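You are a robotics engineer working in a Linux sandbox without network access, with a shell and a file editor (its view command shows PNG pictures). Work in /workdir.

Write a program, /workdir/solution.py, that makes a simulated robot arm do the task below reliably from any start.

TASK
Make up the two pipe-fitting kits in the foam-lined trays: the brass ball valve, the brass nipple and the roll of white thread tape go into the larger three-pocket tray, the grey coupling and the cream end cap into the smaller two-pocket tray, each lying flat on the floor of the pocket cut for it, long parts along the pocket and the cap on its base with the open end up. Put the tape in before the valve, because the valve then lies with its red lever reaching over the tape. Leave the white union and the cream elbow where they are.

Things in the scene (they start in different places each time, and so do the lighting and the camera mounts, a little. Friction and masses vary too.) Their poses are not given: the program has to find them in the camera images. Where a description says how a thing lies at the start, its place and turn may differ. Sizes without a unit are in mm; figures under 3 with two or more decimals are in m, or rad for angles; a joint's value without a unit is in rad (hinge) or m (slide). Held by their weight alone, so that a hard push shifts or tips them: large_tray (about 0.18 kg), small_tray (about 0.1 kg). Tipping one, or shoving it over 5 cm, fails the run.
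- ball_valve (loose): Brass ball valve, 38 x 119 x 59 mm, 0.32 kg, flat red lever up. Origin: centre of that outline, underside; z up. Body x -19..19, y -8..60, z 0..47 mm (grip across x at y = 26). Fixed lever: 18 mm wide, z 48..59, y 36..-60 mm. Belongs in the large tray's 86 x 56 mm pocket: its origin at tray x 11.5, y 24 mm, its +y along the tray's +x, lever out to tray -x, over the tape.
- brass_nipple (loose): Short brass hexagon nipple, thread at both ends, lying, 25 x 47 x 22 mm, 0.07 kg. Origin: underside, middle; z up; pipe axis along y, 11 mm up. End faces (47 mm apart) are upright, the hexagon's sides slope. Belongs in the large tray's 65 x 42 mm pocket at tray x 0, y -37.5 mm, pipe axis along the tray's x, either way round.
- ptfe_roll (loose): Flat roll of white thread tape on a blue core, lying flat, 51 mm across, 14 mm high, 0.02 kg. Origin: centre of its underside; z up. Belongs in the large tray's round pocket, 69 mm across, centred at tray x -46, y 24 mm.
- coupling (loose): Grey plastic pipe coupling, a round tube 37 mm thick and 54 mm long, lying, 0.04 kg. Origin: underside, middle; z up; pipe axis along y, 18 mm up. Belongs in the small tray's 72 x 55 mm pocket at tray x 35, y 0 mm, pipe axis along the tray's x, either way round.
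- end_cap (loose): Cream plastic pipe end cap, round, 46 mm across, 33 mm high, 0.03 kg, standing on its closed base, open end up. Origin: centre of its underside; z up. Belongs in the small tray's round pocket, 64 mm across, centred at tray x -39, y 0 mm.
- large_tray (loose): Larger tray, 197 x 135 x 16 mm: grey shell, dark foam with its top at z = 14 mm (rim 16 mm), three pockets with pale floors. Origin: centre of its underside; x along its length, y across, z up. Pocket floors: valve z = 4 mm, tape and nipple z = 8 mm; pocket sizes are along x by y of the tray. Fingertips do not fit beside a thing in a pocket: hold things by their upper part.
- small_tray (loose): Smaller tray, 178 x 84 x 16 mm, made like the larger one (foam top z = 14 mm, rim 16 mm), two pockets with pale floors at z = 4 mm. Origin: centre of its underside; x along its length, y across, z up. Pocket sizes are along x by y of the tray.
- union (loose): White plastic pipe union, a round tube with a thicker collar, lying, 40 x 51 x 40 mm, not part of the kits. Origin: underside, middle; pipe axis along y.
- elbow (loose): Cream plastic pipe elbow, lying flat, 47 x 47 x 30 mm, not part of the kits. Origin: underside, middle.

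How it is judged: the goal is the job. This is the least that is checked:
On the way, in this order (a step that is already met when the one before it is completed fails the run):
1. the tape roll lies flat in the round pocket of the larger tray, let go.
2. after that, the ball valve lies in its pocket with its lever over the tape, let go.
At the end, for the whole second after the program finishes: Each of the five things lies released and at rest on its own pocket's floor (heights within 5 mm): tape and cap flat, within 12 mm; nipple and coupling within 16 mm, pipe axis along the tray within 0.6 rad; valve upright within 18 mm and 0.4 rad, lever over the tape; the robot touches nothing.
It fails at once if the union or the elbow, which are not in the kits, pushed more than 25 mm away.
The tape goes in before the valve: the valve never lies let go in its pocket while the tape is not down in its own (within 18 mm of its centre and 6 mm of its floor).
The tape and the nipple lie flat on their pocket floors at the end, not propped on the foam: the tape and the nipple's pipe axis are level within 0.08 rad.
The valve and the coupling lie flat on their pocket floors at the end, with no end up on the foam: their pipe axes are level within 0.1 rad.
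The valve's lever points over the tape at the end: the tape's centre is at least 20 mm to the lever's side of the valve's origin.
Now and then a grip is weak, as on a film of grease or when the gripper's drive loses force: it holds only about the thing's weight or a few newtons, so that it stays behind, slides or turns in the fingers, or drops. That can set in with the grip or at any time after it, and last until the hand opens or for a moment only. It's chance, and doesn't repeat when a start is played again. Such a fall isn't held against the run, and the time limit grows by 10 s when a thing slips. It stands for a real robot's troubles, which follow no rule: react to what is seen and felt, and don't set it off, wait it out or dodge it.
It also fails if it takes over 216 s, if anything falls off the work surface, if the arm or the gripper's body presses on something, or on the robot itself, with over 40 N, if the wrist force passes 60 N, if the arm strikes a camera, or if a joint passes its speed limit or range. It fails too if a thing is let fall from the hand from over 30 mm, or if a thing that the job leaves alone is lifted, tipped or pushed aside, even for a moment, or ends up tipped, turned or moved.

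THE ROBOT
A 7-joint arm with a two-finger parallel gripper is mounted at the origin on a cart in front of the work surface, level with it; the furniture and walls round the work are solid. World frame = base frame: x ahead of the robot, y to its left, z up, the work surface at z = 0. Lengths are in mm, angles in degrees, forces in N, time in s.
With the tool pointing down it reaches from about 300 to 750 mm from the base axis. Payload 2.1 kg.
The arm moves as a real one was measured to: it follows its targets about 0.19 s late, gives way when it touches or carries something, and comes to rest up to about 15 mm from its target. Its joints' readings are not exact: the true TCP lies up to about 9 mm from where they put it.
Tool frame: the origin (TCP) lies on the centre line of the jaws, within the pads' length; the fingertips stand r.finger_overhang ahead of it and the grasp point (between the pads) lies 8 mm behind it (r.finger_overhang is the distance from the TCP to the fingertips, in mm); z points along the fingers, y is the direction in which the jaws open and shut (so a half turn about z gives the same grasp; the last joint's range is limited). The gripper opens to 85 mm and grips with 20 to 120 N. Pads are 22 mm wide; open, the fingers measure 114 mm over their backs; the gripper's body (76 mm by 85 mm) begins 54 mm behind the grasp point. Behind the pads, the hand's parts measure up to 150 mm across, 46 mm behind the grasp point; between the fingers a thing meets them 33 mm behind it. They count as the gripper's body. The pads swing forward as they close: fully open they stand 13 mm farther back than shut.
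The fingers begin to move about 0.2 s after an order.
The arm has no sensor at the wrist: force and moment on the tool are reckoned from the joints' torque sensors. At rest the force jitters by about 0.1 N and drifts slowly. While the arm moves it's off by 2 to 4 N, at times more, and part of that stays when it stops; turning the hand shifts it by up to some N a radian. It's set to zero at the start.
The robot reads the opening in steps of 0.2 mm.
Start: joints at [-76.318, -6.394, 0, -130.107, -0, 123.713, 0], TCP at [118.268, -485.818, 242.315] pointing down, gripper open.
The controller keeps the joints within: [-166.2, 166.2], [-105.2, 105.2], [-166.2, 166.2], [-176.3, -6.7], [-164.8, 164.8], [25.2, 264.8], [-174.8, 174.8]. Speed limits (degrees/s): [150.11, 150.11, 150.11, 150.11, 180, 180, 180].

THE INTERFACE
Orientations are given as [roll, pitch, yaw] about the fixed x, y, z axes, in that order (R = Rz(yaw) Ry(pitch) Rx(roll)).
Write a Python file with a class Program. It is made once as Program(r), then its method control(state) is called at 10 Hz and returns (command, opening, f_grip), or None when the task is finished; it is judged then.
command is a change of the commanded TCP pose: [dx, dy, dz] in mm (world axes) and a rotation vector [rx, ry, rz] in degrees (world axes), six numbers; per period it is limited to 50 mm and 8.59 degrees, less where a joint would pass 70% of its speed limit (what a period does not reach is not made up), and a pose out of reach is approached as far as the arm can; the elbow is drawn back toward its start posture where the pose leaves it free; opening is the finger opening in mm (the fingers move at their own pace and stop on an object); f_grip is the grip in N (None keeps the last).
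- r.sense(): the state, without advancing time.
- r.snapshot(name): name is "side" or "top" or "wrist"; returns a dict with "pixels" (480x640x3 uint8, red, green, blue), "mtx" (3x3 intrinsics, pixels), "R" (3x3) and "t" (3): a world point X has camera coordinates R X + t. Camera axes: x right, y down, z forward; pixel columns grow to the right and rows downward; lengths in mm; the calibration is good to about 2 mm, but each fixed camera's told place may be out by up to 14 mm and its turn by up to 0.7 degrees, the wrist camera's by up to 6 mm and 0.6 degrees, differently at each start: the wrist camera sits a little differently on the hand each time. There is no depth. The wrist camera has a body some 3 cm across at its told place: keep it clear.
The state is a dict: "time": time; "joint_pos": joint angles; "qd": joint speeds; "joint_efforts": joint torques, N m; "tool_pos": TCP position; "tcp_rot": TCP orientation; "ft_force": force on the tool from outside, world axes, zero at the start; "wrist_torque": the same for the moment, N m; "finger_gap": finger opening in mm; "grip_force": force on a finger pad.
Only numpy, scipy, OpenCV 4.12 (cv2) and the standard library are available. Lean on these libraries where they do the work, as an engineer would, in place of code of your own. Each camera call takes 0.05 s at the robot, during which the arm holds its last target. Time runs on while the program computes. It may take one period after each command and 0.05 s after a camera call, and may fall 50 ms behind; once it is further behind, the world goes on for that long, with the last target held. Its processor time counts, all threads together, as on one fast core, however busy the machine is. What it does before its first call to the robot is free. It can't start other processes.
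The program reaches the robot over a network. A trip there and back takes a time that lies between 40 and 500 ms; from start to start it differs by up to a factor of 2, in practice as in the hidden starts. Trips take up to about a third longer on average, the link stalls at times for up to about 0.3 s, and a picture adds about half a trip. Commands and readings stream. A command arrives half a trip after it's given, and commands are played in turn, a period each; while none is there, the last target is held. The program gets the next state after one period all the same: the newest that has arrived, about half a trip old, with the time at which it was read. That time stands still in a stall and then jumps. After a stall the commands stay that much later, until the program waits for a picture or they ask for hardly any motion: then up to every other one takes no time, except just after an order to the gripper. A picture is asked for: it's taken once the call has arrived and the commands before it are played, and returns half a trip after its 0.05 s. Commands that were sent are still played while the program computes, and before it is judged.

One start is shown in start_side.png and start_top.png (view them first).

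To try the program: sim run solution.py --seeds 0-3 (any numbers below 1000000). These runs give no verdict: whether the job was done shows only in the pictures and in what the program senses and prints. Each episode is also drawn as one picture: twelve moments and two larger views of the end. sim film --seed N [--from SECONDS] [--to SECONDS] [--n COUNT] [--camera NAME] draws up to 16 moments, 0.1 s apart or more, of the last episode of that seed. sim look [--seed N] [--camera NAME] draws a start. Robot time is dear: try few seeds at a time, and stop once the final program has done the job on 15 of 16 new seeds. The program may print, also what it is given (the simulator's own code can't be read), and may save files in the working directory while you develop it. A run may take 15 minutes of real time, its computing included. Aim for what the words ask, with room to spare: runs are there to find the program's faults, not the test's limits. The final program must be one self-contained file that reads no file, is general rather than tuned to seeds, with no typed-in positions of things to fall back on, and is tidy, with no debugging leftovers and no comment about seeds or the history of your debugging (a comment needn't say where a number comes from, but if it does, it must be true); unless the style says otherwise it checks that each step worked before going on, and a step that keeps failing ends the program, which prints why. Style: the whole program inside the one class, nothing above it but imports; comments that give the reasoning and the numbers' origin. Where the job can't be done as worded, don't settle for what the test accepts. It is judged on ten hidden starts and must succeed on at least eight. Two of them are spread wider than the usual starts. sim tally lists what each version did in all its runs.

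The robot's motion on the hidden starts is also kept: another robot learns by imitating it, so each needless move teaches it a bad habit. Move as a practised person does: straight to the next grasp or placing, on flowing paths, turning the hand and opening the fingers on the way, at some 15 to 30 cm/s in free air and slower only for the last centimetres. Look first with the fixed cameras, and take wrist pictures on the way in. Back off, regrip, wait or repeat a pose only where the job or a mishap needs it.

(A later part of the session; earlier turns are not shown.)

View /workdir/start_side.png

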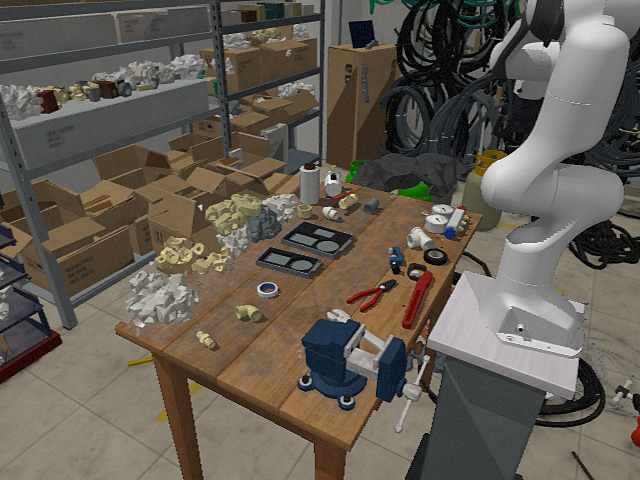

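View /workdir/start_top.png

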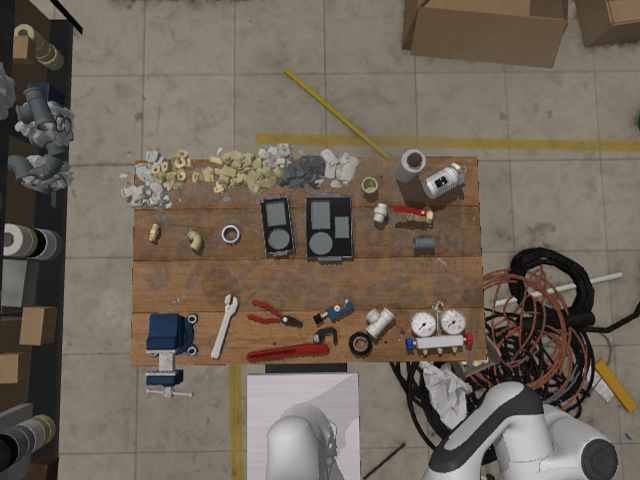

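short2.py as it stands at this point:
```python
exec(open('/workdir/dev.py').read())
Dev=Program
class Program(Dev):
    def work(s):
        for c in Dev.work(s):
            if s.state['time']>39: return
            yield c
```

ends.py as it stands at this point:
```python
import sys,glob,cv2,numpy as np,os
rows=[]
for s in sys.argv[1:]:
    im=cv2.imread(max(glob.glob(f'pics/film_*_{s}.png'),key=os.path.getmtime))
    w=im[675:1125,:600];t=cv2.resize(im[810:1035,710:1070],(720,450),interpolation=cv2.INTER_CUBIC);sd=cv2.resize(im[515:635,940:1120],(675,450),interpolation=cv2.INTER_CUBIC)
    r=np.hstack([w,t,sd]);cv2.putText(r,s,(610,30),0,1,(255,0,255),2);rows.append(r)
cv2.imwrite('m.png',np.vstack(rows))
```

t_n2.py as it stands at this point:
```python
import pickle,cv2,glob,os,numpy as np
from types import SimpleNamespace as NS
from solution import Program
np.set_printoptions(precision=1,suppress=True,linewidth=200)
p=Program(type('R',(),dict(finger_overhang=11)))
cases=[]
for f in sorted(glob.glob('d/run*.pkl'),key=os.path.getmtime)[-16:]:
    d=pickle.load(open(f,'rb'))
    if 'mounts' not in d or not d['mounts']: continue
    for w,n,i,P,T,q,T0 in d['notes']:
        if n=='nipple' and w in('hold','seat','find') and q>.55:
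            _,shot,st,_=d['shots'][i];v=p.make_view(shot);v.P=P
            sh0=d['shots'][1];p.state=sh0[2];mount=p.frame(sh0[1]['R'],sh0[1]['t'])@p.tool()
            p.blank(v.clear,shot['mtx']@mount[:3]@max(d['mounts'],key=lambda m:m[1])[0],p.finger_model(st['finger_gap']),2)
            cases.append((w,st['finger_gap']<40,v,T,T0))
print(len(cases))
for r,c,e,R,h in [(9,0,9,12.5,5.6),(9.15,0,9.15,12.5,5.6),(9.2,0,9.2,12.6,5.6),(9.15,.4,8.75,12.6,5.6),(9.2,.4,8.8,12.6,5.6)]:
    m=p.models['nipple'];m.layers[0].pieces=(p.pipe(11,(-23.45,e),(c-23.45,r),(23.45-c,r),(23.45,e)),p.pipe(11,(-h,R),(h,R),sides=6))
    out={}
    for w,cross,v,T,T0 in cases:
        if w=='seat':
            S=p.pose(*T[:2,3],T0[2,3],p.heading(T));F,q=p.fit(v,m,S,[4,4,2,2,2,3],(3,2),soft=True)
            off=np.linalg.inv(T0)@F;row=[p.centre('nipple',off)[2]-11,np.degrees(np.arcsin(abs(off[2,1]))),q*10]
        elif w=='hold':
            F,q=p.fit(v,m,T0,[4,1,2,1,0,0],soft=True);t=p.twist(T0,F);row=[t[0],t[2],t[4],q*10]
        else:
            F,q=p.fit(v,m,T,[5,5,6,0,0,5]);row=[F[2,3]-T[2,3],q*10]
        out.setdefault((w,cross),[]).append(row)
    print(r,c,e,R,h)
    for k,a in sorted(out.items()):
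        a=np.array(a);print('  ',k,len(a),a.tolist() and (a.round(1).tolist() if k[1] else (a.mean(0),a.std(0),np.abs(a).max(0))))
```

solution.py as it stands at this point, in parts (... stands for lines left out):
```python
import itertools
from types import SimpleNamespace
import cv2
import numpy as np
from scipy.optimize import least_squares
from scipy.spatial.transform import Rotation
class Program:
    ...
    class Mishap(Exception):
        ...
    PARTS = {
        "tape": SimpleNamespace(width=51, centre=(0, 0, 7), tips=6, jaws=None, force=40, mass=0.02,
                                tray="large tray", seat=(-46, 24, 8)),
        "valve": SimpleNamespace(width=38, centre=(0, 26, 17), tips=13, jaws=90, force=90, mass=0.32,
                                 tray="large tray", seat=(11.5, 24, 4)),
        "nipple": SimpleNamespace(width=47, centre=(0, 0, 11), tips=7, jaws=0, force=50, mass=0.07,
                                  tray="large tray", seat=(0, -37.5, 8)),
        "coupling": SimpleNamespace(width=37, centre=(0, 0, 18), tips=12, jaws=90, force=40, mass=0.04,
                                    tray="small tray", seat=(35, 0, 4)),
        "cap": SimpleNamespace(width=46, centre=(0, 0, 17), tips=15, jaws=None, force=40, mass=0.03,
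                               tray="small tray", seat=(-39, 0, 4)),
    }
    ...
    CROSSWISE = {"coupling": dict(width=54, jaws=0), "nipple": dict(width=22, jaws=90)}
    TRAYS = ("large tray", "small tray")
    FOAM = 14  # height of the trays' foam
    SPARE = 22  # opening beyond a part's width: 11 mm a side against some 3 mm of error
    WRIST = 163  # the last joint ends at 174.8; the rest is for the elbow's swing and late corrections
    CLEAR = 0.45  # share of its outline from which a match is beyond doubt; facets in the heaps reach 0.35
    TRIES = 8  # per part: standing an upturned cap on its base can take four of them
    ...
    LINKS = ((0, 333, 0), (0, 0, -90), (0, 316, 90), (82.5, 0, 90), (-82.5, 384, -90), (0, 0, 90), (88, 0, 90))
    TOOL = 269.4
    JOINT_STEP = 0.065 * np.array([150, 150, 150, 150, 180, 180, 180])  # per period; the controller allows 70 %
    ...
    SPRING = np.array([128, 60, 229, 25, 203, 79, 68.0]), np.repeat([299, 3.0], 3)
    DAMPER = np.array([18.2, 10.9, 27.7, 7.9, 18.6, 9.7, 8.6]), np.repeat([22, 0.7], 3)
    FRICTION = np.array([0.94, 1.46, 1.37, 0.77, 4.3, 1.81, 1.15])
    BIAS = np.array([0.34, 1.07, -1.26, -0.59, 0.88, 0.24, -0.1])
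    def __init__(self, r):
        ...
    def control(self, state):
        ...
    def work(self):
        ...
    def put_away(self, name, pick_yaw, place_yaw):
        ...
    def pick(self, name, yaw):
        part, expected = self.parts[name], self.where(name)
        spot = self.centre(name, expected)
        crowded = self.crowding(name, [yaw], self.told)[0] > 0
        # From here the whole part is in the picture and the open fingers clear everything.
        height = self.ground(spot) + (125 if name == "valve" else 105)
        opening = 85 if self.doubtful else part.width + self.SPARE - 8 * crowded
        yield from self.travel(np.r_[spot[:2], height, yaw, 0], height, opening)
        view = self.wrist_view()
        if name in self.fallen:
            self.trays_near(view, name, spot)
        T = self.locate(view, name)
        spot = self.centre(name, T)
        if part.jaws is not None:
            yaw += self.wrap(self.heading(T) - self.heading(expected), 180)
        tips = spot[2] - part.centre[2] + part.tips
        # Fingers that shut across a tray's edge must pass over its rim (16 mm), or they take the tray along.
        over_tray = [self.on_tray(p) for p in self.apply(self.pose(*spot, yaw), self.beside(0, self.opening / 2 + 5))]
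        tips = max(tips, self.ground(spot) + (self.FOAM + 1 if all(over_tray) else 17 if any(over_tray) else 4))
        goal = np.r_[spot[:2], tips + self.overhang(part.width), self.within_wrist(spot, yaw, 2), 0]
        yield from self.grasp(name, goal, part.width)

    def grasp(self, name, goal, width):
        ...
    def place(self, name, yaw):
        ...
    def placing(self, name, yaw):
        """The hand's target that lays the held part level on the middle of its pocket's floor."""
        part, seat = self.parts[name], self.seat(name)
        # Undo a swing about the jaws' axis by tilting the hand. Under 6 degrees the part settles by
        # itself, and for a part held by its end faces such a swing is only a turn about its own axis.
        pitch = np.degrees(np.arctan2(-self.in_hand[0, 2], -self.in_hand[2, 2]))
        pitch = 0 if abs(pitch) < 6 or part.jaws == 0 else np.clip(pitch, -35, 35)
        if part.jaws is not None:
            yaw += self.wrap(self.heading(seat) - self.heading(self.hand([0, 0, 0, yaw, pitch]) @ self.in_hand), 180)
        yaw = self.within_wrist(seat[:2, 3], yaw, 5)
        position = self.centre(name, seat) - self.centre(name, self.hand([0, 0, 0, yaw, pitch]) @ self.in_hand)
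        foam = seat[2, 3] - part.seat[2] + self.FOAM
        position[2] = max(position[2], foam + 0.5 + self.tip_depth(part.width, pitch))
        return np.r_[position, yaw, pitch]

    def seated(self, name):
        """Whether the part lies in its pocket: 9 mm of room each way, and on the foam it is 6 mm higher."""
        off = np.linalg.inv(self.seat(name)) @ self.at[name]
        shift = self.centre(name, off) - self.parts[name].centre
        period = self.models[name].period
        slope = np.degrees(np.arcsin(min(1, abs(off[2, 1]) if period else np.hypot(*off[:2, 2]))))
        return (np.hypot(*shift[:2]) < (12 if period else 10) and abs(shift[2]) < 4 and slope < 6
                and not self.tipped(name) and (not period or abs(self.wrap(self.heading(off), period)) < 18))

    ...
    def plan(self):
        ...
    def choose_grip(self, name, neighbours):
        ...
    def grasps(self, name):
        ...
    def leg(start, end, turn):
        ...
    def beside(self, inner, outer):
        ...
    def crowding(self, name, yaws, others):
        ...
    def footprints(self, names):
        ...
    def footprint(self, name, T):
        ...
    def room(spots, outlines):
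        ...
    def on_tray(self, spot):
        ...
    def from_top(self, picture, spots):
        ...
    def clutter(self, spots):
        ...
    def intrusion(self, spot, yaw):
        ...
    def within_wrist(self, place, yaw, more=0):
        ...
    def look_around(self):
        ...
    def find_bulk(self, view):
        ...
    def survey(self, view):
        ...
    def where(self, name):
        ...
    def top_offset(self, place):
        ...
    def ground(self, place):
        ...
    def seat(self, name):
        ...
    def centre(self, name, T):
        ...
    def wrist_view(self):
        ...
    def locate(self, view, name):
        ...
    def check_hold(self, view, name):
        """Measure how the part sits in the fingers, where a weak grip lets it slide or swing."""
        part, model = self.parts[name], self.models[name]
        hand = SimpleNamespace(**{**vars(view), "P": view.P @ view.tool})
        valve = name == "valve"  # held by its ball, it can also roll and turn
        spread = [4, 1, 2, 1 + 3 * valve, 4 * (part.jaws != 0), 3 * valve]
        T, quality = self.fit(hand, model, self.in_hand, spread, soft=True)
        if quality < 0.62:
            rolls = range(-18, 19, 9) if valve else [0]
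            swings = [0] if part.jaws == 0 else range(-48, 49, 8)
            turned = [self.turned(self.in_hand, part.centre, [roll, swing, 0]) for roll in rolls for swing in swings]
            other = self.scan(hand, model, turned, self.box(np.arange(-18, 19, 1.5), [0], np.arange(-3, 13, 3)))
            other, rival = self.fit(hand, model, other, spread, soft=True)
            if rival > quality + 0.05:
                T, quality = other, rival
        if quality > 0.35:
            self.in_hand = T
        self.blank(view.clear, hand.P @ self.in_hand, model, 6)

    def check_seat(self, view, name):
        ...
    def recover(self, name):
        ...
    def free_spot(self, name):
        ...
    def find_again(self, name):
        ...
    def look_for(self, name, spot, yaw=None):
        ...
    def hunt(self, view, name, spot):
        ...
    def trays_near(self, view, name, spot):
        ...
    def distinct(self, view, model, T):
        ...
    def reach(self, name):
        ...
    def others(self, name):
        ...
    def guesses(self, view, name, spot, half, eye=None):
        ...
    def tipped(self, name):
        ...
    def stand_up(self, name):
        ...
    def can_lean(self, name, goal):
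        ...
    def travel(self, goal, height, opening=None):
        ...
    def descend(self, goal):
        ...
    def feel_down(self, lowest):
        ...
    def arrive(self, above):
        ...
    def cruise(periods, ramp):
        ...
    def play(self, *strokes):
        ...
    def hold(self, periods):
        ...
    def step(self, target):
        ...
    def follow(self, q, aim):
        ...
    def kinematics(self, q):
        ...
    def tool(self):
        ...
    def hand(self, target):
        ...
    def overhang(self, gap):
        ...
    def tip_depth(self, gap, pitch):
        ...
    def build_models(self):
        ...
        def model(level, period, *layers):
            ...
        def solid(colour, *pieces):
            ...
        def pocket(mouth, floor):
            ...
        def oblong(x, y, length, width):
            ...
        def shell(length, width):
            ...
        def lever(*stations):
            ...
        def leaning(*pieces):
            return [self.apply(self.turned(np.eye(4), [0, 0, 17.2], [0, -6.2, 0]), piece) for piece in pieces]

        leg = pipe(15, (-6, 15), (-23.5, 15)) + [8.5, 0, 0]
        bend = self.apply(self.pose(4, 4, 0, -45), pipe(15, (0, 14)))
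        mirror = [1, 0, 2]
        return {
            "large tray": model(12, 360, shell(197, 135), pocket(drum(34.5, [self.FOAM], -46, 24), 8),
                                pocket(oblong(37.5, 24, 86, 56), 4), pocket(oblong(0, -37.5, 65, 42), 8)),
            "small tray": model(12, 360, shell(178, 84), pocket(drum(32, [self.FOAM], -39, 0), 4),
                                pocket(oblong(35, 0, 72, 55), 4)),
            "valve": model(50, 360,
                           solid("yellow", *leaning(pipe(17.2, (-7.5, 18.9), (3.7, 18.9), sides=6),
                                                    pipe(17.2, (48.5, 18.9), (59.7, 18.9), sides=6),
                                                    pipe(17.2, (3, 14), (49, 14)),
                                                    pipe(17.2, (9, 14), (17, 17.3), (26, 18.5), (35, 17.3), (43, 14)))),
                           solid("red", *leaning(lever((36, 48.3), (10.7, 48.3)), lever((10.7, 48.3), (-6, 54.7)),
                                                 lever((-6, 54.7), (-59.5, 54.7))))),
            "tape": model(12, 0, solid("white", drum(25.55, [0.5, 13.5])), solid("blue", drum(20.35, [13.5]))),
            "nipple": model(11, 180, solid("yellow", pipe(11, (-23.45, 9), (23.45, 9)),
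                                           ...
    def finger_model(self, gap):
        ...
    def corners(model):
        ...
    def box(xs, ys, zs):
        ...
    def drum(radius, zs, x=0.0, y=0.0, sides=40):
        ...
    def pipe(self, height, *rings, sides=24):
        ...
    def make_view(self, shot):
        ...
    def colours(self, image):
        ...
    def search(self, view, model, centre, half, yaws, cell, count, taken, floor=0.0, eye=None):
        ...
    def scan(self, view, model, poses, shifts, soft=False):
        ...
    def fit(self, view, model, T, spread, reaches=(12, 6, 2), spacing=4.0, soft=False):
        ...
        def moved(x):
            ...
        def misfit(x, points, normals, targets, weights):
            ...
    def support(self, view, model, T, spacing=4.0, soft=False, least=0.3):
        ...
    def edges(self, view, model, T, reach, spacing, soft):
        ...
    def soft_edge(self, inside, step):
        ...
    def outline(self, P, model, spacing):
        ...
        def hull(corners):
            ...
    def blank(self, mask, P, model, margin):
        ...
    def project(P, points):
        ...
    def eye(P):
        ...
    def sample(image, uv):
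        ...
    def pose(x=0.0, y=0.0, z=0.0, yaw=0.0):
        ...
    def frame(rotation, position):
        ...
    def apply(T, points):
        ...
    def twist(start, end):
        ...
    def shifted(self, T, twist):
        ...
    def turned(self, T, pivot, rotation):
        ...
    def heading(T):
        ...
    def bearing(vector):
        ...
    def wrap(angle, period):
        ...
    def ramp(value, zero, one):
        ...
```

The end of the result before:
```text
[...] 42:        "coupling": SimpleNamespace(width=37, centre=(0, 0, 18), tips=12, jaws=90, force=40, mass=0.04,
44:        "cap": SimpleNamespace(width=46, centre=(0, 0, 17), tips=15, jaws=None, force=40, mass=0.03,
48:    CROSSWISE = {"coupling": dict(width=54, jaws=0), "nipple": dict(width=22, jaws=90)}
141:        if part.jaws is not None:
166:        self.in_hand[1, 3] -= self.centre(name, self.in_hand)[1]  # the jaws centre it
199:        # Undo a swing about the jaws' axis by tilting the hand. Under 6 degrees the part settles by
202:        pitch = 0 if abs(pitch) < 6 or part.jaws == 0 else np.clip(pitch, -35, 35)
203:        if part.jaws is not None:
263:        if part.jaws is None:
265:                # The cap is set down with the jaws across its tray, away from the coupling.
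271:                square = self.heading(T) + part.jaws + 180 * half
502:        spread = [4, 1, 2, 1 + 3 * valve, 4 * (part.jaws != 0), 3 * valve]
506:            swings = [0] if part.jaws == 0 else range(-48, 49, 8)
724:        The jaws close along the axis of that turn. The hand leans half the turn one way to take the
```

```bash
cd /workdir && python3 - <<'E'
exec(open('ed.py').read())
rep("        # Undo a swing about the jaws' axis","        if part.jaws is not None:\n            yaw += self.wrap(self.heading(seat)",
'''        # Undo a swing about the jaws' axis by tilting the hand. Under 6 degrees the part settles by itself.
        pitch = np.degrees(np.arctan2(-self.in_hand[0, 2], -self.in_hand[2, 2]))
        pitch = np.clip(pitch, -35, 35) if abs(pitch) >= 6 and self.swings(name) else 0
''')
sub('''    def seated(self, name):''','''    def swings(self, name):
        """Whether a swing about the jaws' axis matters.

        For a part held by its end faces it is only a turn about its own axis. The short nipple is
        balanced in either grip, and seen end-on a swing of it cannot be told from a change in distance.
        """
        return self.parts[name].jaws != 0 and name != "nipple"

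    def seated(self, name):''')
sub("4 * (part.jaws != 0), 3 * valve]","4 * self.swings(name), 3 * valve]")
sub("swings = [0] if part.jaws == 0 else range(-48, 49, 8)","swings = range(-48, 49, 8) if self.swings(name) else [0]")
sub("pipe(11, (-23.45, 9), (23.45, 9))","pipe(11, (-23.45, 9.15), (23.45, 9.15))")
save()
E
diff sol_v7.py solution.py; awk 'length>125' solution.py; sim run short2.py --seeds 605,608 | grep -E "seed|nipple|arrive|Trace|Error"
```

```text
199,200c199
<         # Undo a swing about the jaws' axis by tilting the hand. Under 6 degrees the part settles by
<         # itself, and for a part held by its end faces such a swing is only a turn about its own axis.
---
>         # Undo a swing about the jaws' axis by tilting the hand. Under 6 degrees the part settles by itself.
202c201
<         pitch = 0 if abs(pitch) < 6 or part.jaws == 0 else np.clip(pitch, -35, 35)
---
>         pitch = np.clip(pitch, -35, 35) if abs(pitch) >= 6 and self.swings(name) else 0
210a210,217
>     def swings(self, name):
>         """Whether a swing about the jaws' axis matters.
> 
>         For a part held by its end faces it is only a turn about its own axis. The short nipple is
>         balanced in either grip, and seen end-on a swing of it cannot be told from a change in distance.
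>         """
>         return self.parts[name].jaws != 0 and name != "nipple"
> 
502c509
<         spread = [4, 1, 2, 1 + 3 * valve, 4 * (part.jaws != 0), 3 * valve]
---
>         spread = [4, 1, 2, 1 + 3 * valve, 4 * self.swings(name), 3 * valve]
506c513
<             swings = [0] if part.jaws == 0 else range(-48, 49, 8)
---
>             swings = range(-48, 49, 8) if self.swings(name) else [0]
990c997
<             "nipple": model(11, 180, solid("yellow", pipe(11, (-23.45, 9), (23.45, 9)),
---
>             "nipple": model(11, 180, solid("yellow", pipe(11, (-23.45, 9.15), (23.45, 9.15)),
seed 605: ran (40.72 s, 1.47 s of it while the program computed)
    [('coupling', -85, 0), ('cap', 90, 145), ('nipple', 166, 0), ('tape', -60, -60), ('valve', -105, 0)] unsure set()
    24.3 #8 find nipple [391.8 370.9  -2.2] d [ 4.9  5.1 -0.3  0.   0.   6.6] q 0.88
    30.2 #9 hold nipple [ 1.9 -0.  19.3] d [ 2.7 -0.   1.3  0.5  0.   0. ] q 0.72
    32.6 #10 seat nipple [493.  -48.5   7.8] d [-1.3  0.2  1.9  0.2  4.8  0.1] q 0.81
seed 608: ran (40.88 s, 0.82 s of it while the program computed)
    [('coupling', -47, 10), ('cap', -30, -25), ('nipple', -5, -2), ('tape', 75, 75), ('valve', 143, -2)] unsure set()
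    25.6 #8 find nipple [567.3 430.5  -2.3] d [ 4.6  3.3 -0.1  0.   0.   2.3] q 0.90
    31.4 #9 hold nipple [-0.9 -0.5 18.8] d [-1.7 -0.5  1.1  1.3 -0.  -0. ] q 0.78
    34.2 #10 seat nipple [ 557.4 -109.1    7.7] d [ -0.4  -0.8   2.    5.7  -1.4 179.7] q 0.73
seed 605 drawn, picture: /workdir/pics/film_95_605.png
seed 608 drawn, picture: /workdir/pics/film_95_608.png
```

```bash
cd /workdir && python3 - <<'E'
import re
s=open('t_n2.py').read()
s=re.sub(r"for r,c,e,R,h in \[.*\]:","for r,c,e,R,h in [(9.15,0,9.15,12.5,5.6),(9.15,.4,8.75,12.5,5.6),(9.2,.4,8.8,12.5,5.6),(9.2,.4,8.8,12.6,5.6)]:",s).replace("[-16:]","[-18:]")
s=s.replace("S=p.pose(*T[:2,3],T0[2,3],p.heading(T));","S=T;")
open('t_n2.py','w').write(s)
E
python3 t_n2.py
```

```text
47
9.15 0 9.15 12.5 5.6
   ('find', False) 18 (array([-0.3,  8.7]), array([0.6, 0.2]), array([1.6, 9.1]))
   ('hold', False) 9 (array([-0.8,  1.5, -0. ,  7.3]), array([0.9, 1.9, 0. , 0.7]), array([1.8, 6.2, 0. , 8.4]))
   ('hold', True) 6 [[-3.0, -2.7, 0.0, 8.8], [-2.0, 0.2, 0.0, 8.1], [-1.8, -0.3, 0.0, 7.9], [2.5, 1.2, 0.0, 7.2], [-1.7, 1.1, -0.0, 7.8], [2.7, 1.3, 0.0, 7.2]]
   ('seat', False) 8 (array([-0. ,  1.4,  7.6]), array([0.4, 0.6, 0.6]), array([0.6, 2. , 8.2]))
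   ('seat', True) 6 [[0.6, 3.8, 8.0], [2.4, 3.9, 7.4], [3.4, 6.2, 8.0], [3.2, 5.1, 7.6], [1.9, 3.5, 7.3], [1.8, 4.7, 8.1]]
9.15 0.4 8.75 12.5 5.6
   ('find', False) 18 (array([0.2, 8.7]), array([0.4, 0.3]), array([1.1, 9.1]))
   ('hold', False) 9 (array([-0.9,  1.3,  0. ,  7.4]), array([0.7, 2. , 0. , 0.6]), array([1.6, 6.3, 0. , 8. ]))
   ('hold', True) 6 [[-3.3, -3.7, 0.0, 8.7], [-2.5, -0.9, 0.0, 8.2], [-2.3, -1.3, -0.0, 8.1], [2.0, 0.1, 0.0, 7.3], [-2.2, 0.0, -0.0, 8.1], [2.2, 0.0, 0.0, 7.3]]
   ('seat', False) 8 (array([0.4, 1.3, 7.8]), array([0.4, 0.7, 0.7]), array([1. , 2.3, 8.4]))
   ('seat', True) 6 [[1.1, 1.6, 8.1], [2.5, 1.9, 7.5], [3.4, 4.7, 8.1], [3.5, 3.6, 7.6], [2.0, 1.0, 7.7], [2.0, 2.7, 8.1]]
9.2 0.4 8.8 12.5 5.6
   ('find', False) 18 (array([-0.1,  8.7]), array([0.4, 0.3]), array([0.9, 9.1]))
   ('hold', False) 9 (array([-0.8,  1.5, -0. ,  7.2]), array([0.7, 2.2, 0. , 0.6]), array([1.6, 6.7, 0. , 7.9]))
   ('hold', True) 6 [[-3.3, -3.5, 0.0, 8.4], [-2.4, -0.7, 0.0, 8.2], [-2.2, -1.2, 0.0, 8.2], [2.1, 0.3, 0.0, 7.2], [-2.1, 0.2, -0.0, 8.2], [2.3, 0.3, -0.0, 7.3]]
   ('seat', False) 8 (array([0.3, 1.4, 7.7]), array([0.4, 0.7, 0.6]), array([0.9, 2.5, 8.3]))
   ('seat', True) 6 [[0.8, 1.1, 8.1], [2.3, 1.9, 7.5], [3.0, 4.4, 8.1], [3.2, 3.5, 7.7], [2.1, 1.5, 7.8], [1.9, 2.5, 8.1]]
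9.2 0.4 8.8 12.6 5.6
   ('find', False) 18 (array([-0.4,  8.7]), array([0.8, 0.3]), array([3.1, 9. ]))
   ('hold', False) 9 (array([-0.4,  2.2,  0. ,  7.3]), array([0.7, 2.1, 0. , 0.7]), array([1.3, 7.3, 0. , 8.1]))
   ('hold', True) 6 [[-3.3, -3.5, 0.0, 8.4], [-2.4, -0.7, 0.0, 8.2], [-2.2, -1.2, -0.0, 8.2], [2.0, 0.2, 0.0, 7.3], [-2.1, 0.2, -0.0, 8.1], [2.3, 0.3, -0.0, 7.3]]
   ('seat', False) 8 (array([0.2, 1.5, 7.7]), array([0.5, 0.7, 0.7]), array([0.8, 2.5, 8.3]))
   ('seat', True) 6 [[0.7, 1.0, 8.1], [1.7, 0.7, 7.5], [2.9, 4.1, 8.0], [3.0, 3.3, 7.5], [1.2, 0.3, 7.7], [1.3, 1.6, 7.8]]
```

```bash
cd /workdir && python3 - <<'E'
exec(open('ed.py').read())
sub("pipe(11, (-23.45, 9.15), (23.45, 9.15))","pipe(11, (-23.45, 8.8), (-23.05, 9.2), (23.05, 9.2), (23.45, 8.8))")
save()
E
awk 'length>125' solution.py; cp solution.py sol_v8.py; sim run solution.py --seeds 700-703 | grep -v drawn; python3 ends.py 700 701 702 703
```

View /workdir/m.png

```text
seed 700: ran (69.08 s, 2.22 s of it while the program computed)
  peaks (forces smoothed over 0.04 s; joint_speed as a share of its limit): {'wrist_N': 11.65, 'joint_speed': 0.47}
  printed:
    32.7 s, valve: it is not seen lying in its pocket.
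    Both kits are made up.
seed 701: ran (50.61 s, 0.82 s of it while the program computed)
  peaks (forces smoothed over 0.04 s; joint_speed as a share of its limit): {'wrist_N': 15.92, 'joint_speed': 0.48}
  printed:
    Both kits are made up.
seed 702: ran (51.96 s, 0.81 s of it while the program computed)
  peaks (forces smoothed over 0.04 s; joint_speed as a share of its limit): {'wrist_N': 10.85, 'joint_speed': 0.42}
  printed:
    Both kits are made up.
seed 703: ran (77.0 s, 4.76 s of it while the program computed)
  peaks (forces smoothed over 0.04 s; joint_speed as a share of its limit): {'wrist_N': 6.18, 'joint_speed': 0.46}
  printed:
    48.7 s, coupling: the fingers have lost their hold on it.
    66.6 s, coupling: the fingers have lost their hold on it.
    The coupling is nowhere to be seen.
    Stopping: the coupling could not be put in its pocket.
4 run
```

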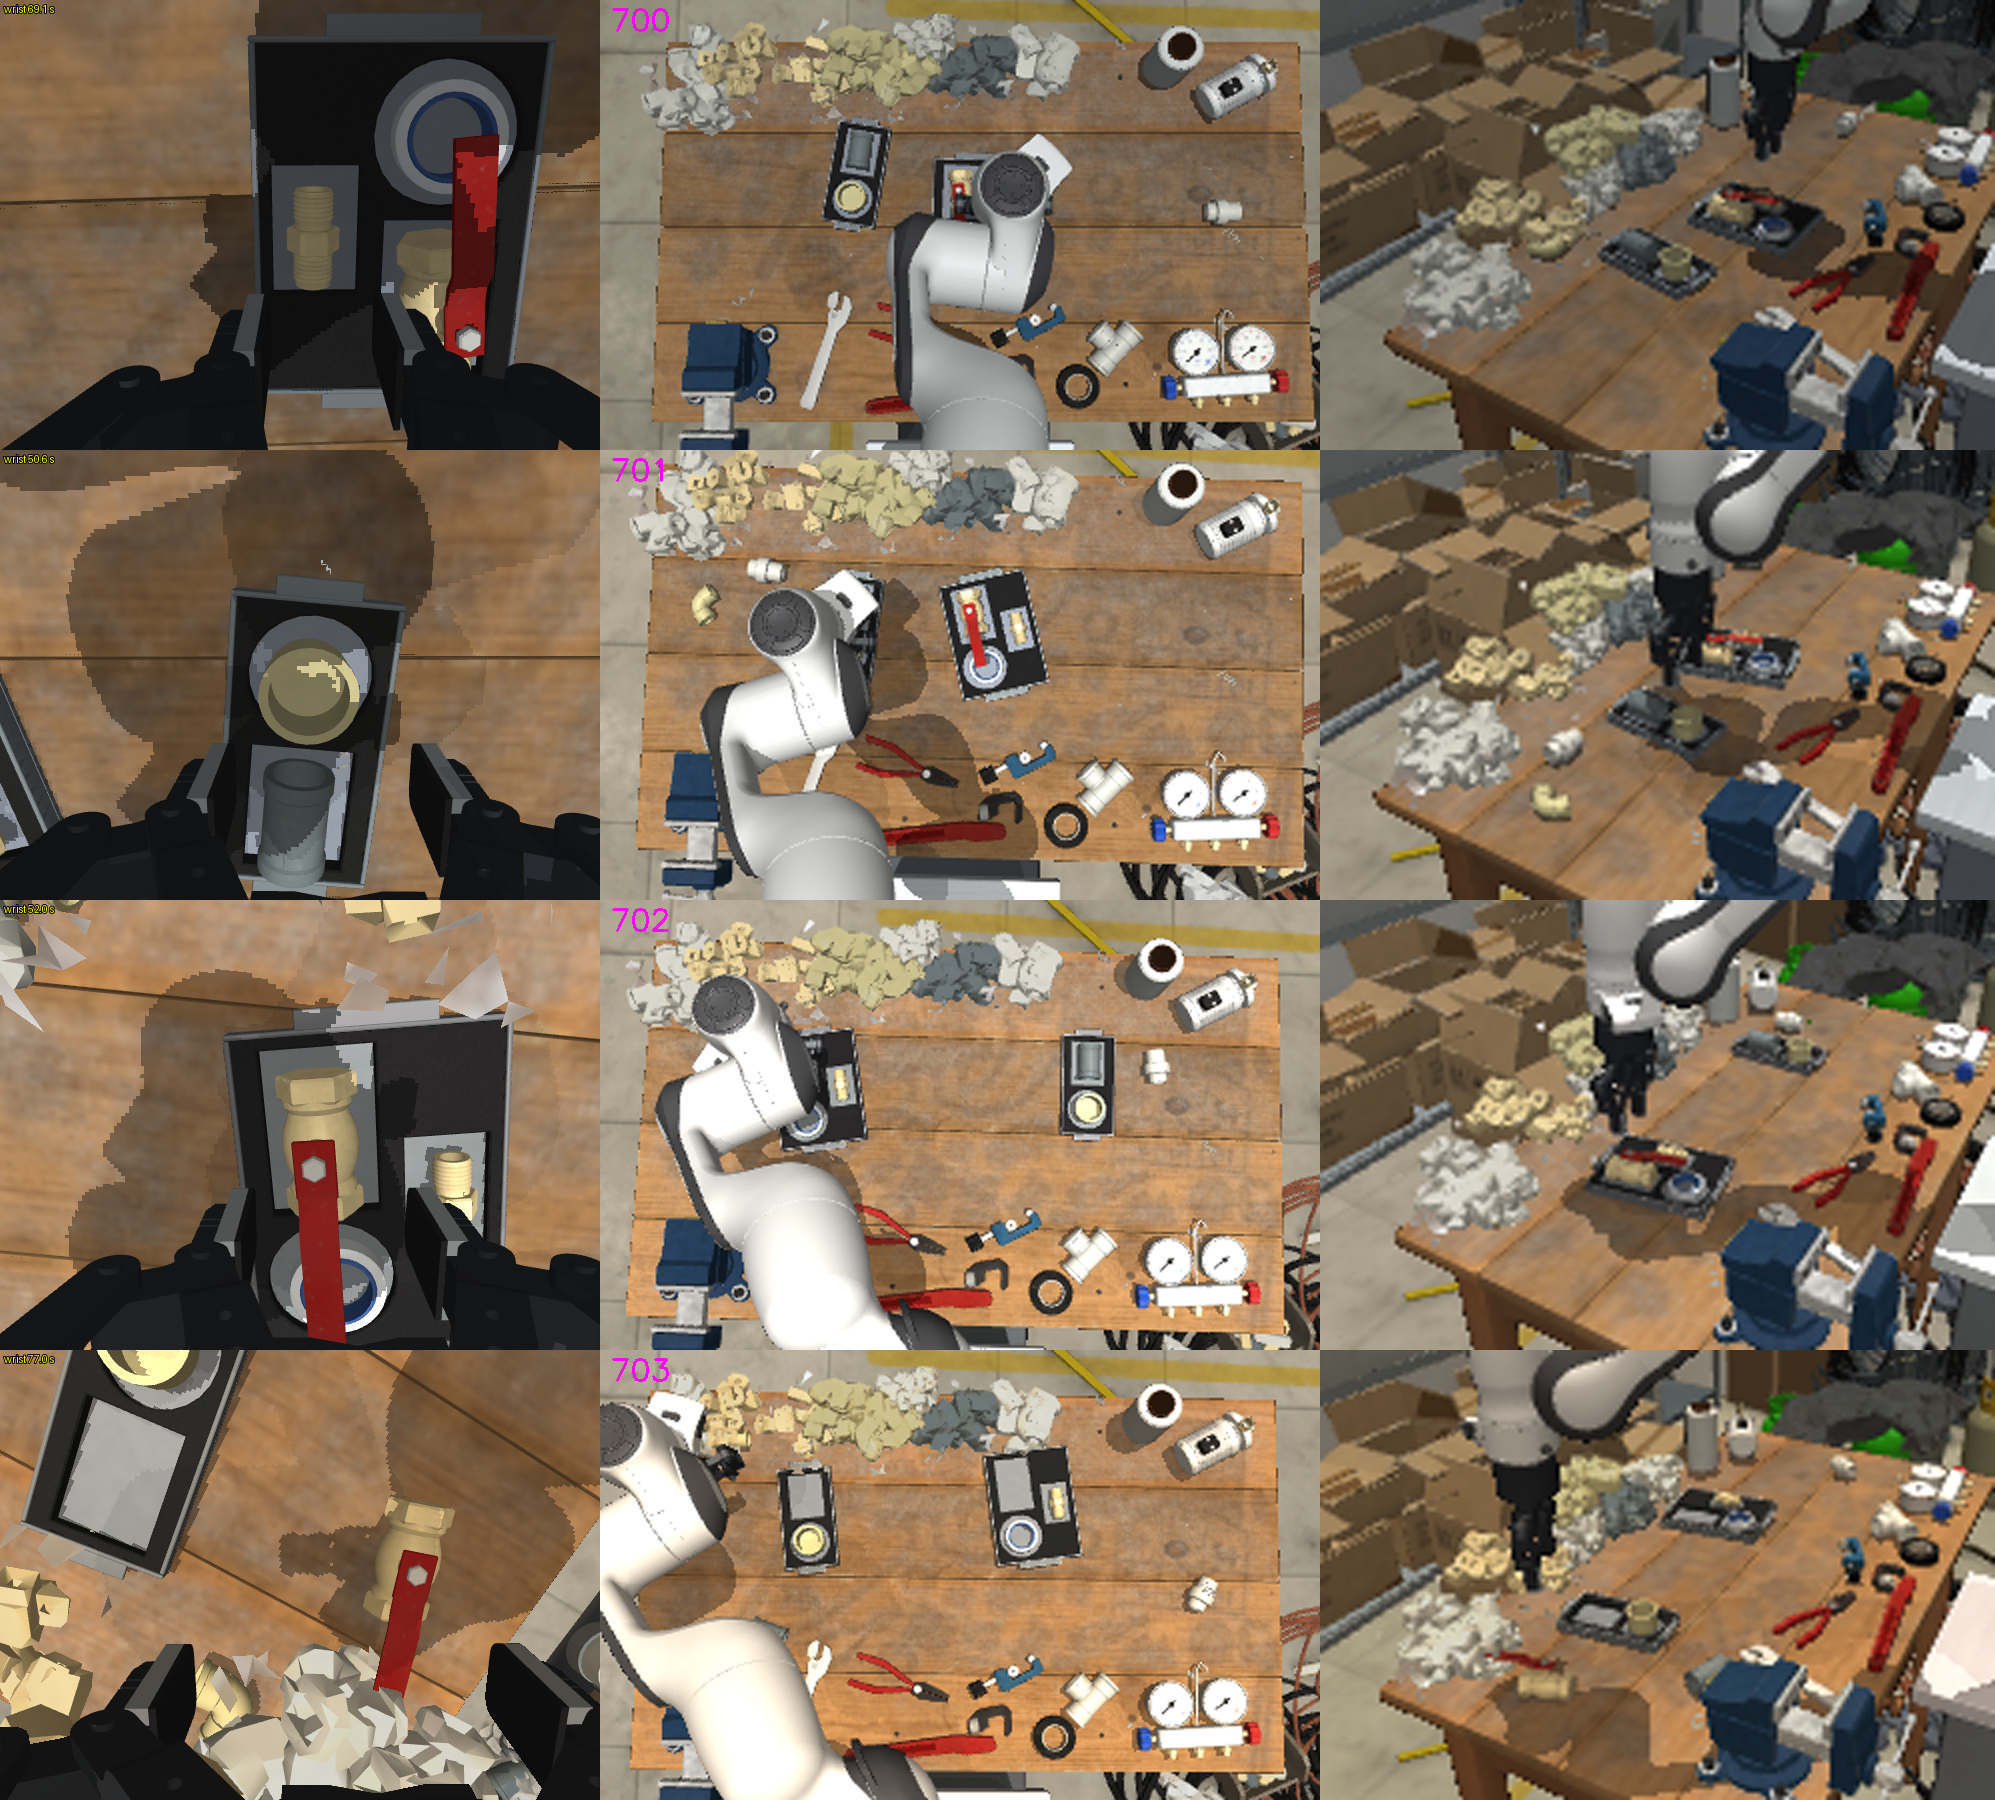

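```bash
cd /workdir && sim look --seed 703 --camera top; sim film --seed 700 --from 25 --to 46 --n 16 --camera wrist; cat t_top.py; ls d | grep top | wc -l; ls *.py
```

```text
picture: /workdir/pics/look_100.png
picture: /workdir/pics/part_12_700.png
import pickle,cv2,numpy as np,time,sys
from types import SimpleNamespace as NS
cv2.setNumThreads(1)
from solution import Program
T=pickle.load(open('tops.pkl','rb'));st=pickle.load(open('d/probe1.pkl','rb'))[1][2]
for s in range(60):
    p=Program(NS(finger_overhang=11,snapshot=lambda n:T[s] if n=='top' else st[1],sense=lambda:st[3]))
    t=time.process_time();p.look_around();t1=time.process_time();pl=p.plan();t2=time.process_time()
    cr=[(n,round(p.crowding(n,[a],[o for o in p.told if o not in [x[0] for x in pl[:i]]])[0])) for i,(n,a,b) in enumerate(pl)]
    print(s,'%.2f %.2f'%(t1-t,t2-t1),' '.join('%s %d>%d'%(n[:3],a,b) for n,a,b in pl),set(p.models)-p.sure or '',[c for c in cr if c[1]] or '')
    for n,a,b in pl:
        r=p.room(p.apply(p.pose(*p.centre(n,p.where(n)),a),p.beside(0,(p.parts[n].width+22)/2+5)),p.footprints(p.TRAYS))
        if r<15: print('    NEAR TRAY',n,round(r,1))
2
arm1.py
capr.py
clr.py
col.py
col2.py
dev.py
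dims.py
dims2.py
drop.py
e.py
ed.py
ends.py
fitarm.py
grab.py
ident.py
kin.py
lg.py
ns.py
offl.py
probe.py
reg.py
replay.py
res.py
short.py
short2.py
show.py
sol_v1.py
sol_v2.py
sol_v3.py
sol_v4.py
sol_v5.py
sol_v6.py
sol_v7.py
sol_v8.py
solution.py
t_all.py
t_b.py
t_cap.py
t_cap2.py
t_d.py
t_f.py
t_h.py
t_j.py
t_k.py
t_n.py
t_n2.py
t_o.py
t_p.py
t_s.py
t_top.py
t_w.py
vis.py
```

View /workdir/pics/look_100.png

View /workdir/pics/part_12_700.png

```bash
cd /workdir && cat grab.py; ls d | grep top; cat t_s.py | head -30
```

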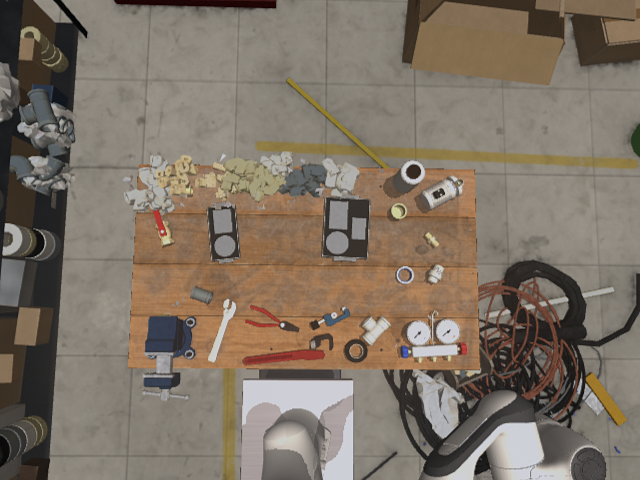

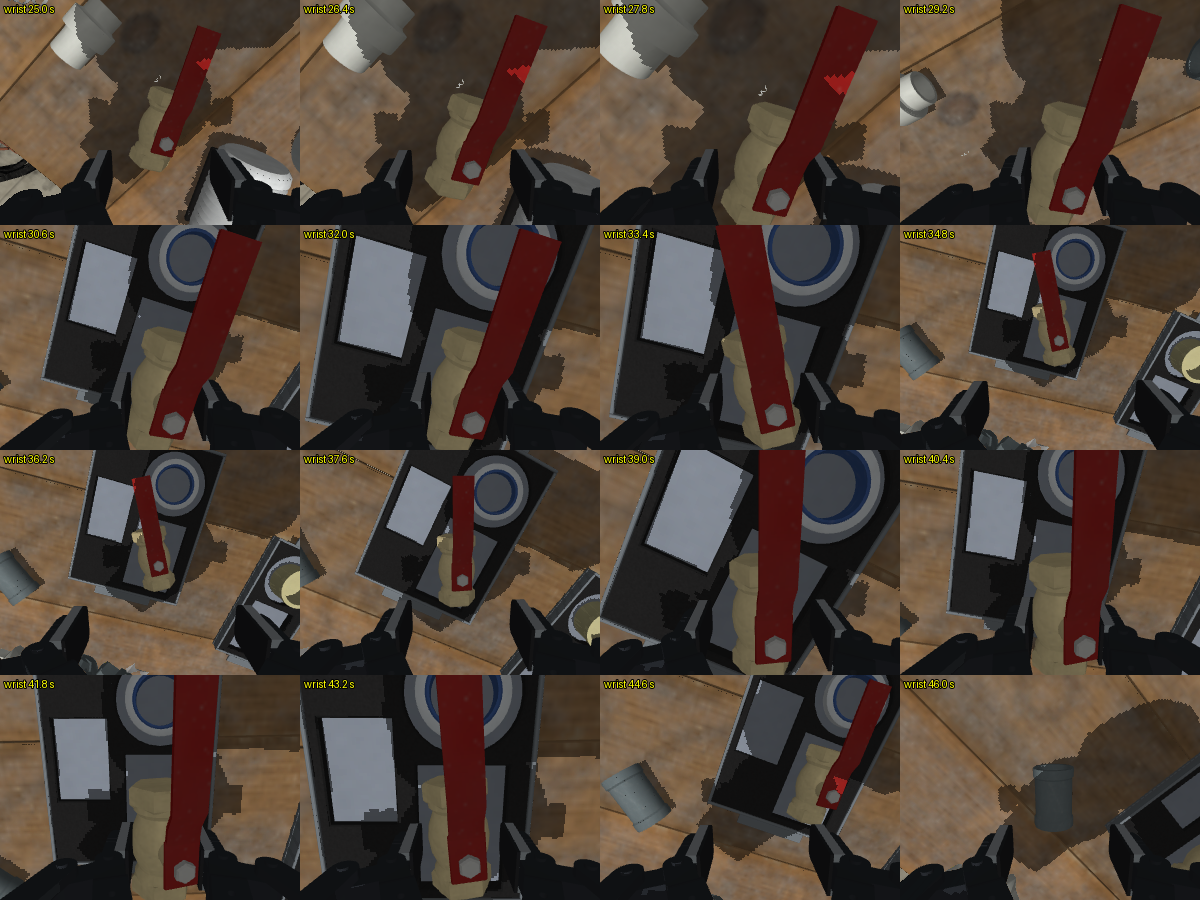

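```text
import pickle,time
class Program:
    def __init__(s,r): s.r=r
    def control(s,st):
        f='d/top%d.pkl'%(time.time()*100%1e8);pickle.dump(s.r.snapshot('top'),open(f,'wb'));print(f)
top22716356.pkl
top22716368.pkl
import pickle,numpy as np,glob,os,time
from solution import Program
np.set_printoptions(precision=1,suppress=True,linewidth=220)
H=lambda P:np.vstack([P,[0,0,0,1]])
for f in sorted(glob.glob('d/run*.pkl'),key=os.path.getmtime)[-16:]:
  p=Program(type('R',(),dict(finger_overhang=11)));d=pickle.load(open(f,'rb'))
  for w,n,j,P,T,q,T0 in d.get('notes',[]):
    if w=='hold': ih,Ph=T,P
    if w=='seat':
        v=p.make_view(d['shots'][j][1]);v.P=P;tool=np.linalg.inv(H(P))@H(Ph);left=tool@ih;m=p.models[n]
        p.blank(v.clear,Ph,p.finger_model(d['shots'][j][2]['finger_gap']),2)
        def show(r): 
            off=np.linalg.inv(T0)@r[0];sl=np.degrees(np.arcsin(min(1,abs(off[2,1]) if m.period else np.hypot(*off[:2,2]))))
            return '%.2f %s %.0f'%(r[1],p.centre(n,off)-p.parts[n].centre,sl)
        a=p.fit(v,m,left,[4,4,2,2,2,3],soft=True)
        b=p.fit(v,m,left,[4,4,2,2,2,3],(5,3,2),soft=True)
        t=time.process_time()
        settled=p.pose(*left[:2,3],T0[2,3],p.heading(left));sp=np.arange(-5,5.1,.7)
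        S=p.scan(v,m,[left,settled],p.box(sp,sp,[0]),True);c=p.fit(v,m,S,[2,2,1.5,1.5,1.5,3],(3,2),soft=True)
        print(f[-9:-4],'%-8s'%n,'|',show(a),'|',show(b),'|',show(c),'%.2f'%(time.process_time()-t))
```

```bash
cd /workdir && sim film --seed 700 --from 31.6 --to 33.1 --n 16 --camera wrist; sim run grab.py --seeds 703 | grep pkl; cat > t_c.py <<'E'
import pickle,cv2,numpy as np,glob,os,sys
from types import SimpleNamespace as NS
from solution import Program
np.set_printoptions(precision=2,suppress=True,linewidth=200)
st=pickle.load(open('d/probe1.pkl','rb'))[1][2]
f=sorted(glob.glob('d/top*.pkl'),key=os.path.getmtime)[-1];S=pickle.load(open(f,'rb'))
p=Program(NS(finger_overhang=11,snapshot=lambda n:S if n=='top' else st[1],sense=lambda:st[3]));p.look_around()
for n,T in p.told.items(): print(n,T[:2,3],p.project(p.top.P,T[None,:3,3])[0],n in p.sure)
m=p.models['coupling']
for T,pk in p.search(p.top,m,(545,0),(210,490),np.arange(0,180,20),2.5,8,p.footprints(['large tray','small tray'])):
    F,e=p.fit(p.top,m,T,[10,10,0,0,0,10],(3,2),1.5);print(F[:2,3],p.project(p.top.P,F[None,:3,3])[0],'%.2f %.2f'%(pk,e))
im=S['pixels'];print(im[292:298,198:206].reshape(-1,3).mean(0), p.top.colour['grey'][288:303,190:214].round(1))
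E
python3 t_c.py
```

```text
picture: /workdir/pics/part_13_700.png
    d/top22932831.pkl
large tray [ 596.18 -154.17] [345.31 227.91] True
small tray [576.88 208.63] [223.68 232.63] True
valve [595.73 387.16] [163.39 225.5 ] True
tape [ 458.02 -330.41] [404.11 274.63] True
nipple [ 563.18 -410.35] [430.05 239.95] True
cap [ 646.29 -308.99] [396.36 212.22] True
union [393.19 265.49] [202.15 294.61] True
coupling [347.99 182.88] [230.05 310.46] False
elbow [728.23  53.71] [276.82 183.64] False
[392.92 264.87] [202.36 294.71] 0.59 0.61
[347.99 182.88] [230.05 310.46] 0.40 0.53
[680.41 467.97] [137.35 197.  ] 0.36 0.31
[ 637.23 -312.49] [397.54 215.2 ] 0.36 0.19
[708.44  15.25] [289.46 190.28] 0.36 0.38
[ 457.33 -421.53] [434.39 275.2 ] 0.35 0.25
[ 731.73 -468.48] [447.93 185.43] 0.35 0.26
[735.08 435.21] [149.36 179.24] 0.35 0.44
[126.06 126.06 120.71] [[0.  0.  0.  0.  1.  0.8 0.7 0.7 0.3 0.  0.  0.  0.  0.  0.  0.  0.  0.  0.  0.  0.  0.  0.  0. ]
 [0.  0.  0.  0.7 0.9 0.8 0.8 0.8 0.7 0.8 0.8 0.4 0.  0.  0.  0.  0.  0.  0.  0.  0.  0.  0.  0. ]
 [0.  0.  0.2 0.9 0.8 0.8 0.8 0.8 0.7 0.8 0.8 1.  0.8 0.7 0.5 0.  0.  0.  0.  0.  0.  0.  0.  0. ]
 [0.  0.  0.8 0.9 0.9 0.8 0.8 0.8 0.7 0.9 0.8 0.7 0.7 0.7 0.7 0.8 0.3 0.2 0.  0.  0.  0.  0.  0. ]
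 [0.  0.2 0.9 0.9 0.8 0.9 0.8 0.8 0.8 0.8 0.8 0.7 0.7 0.7 0.7 0.8 0.7 0.7 0.7 0.4 0.5 0.4 0.  0. ]
 [0.  0.3 0.9 0.9 0.8 0.8 0.9 0.8 0.9 0.9 0.8 0.7 0.8 0.7 0.8 0.8 0.8 0.8 0.7 0.7 1.  0.5 0.2 0. ]
 [0.  0.7 0.9 0.7 0.8 0.8 0.8 0.8 0.8 0.9 0.8 0.8 0.9 0.8 0.8 0.8 0.7 0.7 0.7 0.8 0.8 0.3 0.  0. ]
 [0.  0.8 0.8 0.6 0.7 0.7 0.8 0.9 0.9 0.8 0.9 0.8 0.9 0.8 0.8 0.7 0.7 0.7 0.9 0.7 0.7 0.8 0.  0. ]
 [0.  0.8 0.7 0.6 0.7 0.7 0.6 0.8 0.9 0.8 0.8 0.9 0.8 0.8 0.8 0.7 0.7 0.8 0.9 0.9 0.7 1.  0.  0. ]
 [0.  0.  0.7 0.7 0.7 0.7 0.8 0.8 0.8 0.8 0.9 0.8 0.8 0.7 0.7 0.8 0.6 0.8 0.9 0.8 0.7 0.8 0.  0. ]
 [0.  0.  0.  0.  0.  0.  0.8 0.7 0.7 1.  0.8 0.8 0.7 0.7 0.8 0.9 0.7 0.8 0.8 0.7 0.9 0.4 0.  0. ]
 [0.  0.  0.  0.  0.  0.  0.  0.  0.1 0.8 0.7 0.7 0.8 0.7 0.8 0.7 0.8 0.8 0.8 0.4 0.8 0.  0.  0. ]
 [0.  0.  0.  0.  0.  0.  0.  0.  0.  0.  0.  0.7 0.8 0.8 0.7 0.6 0.7 0.8 0.4 0.6 0.4 0.  0.  0. ]
 [0.  0.  0.  0.  0.  0.  0.  0.  0.  0.  0.  0.  0.  0.1 0.7 0.5 0.7 0.8 0.3 0.7 0.  0.  0.  0. ]
 [0.  0.  0.  0.  0.  0.  0.  0.  0.  0.  0.  0.  0.  0.  0.  0.  0.5 0.8 0.1 0.  0.  0.  0.  0. ]]
```

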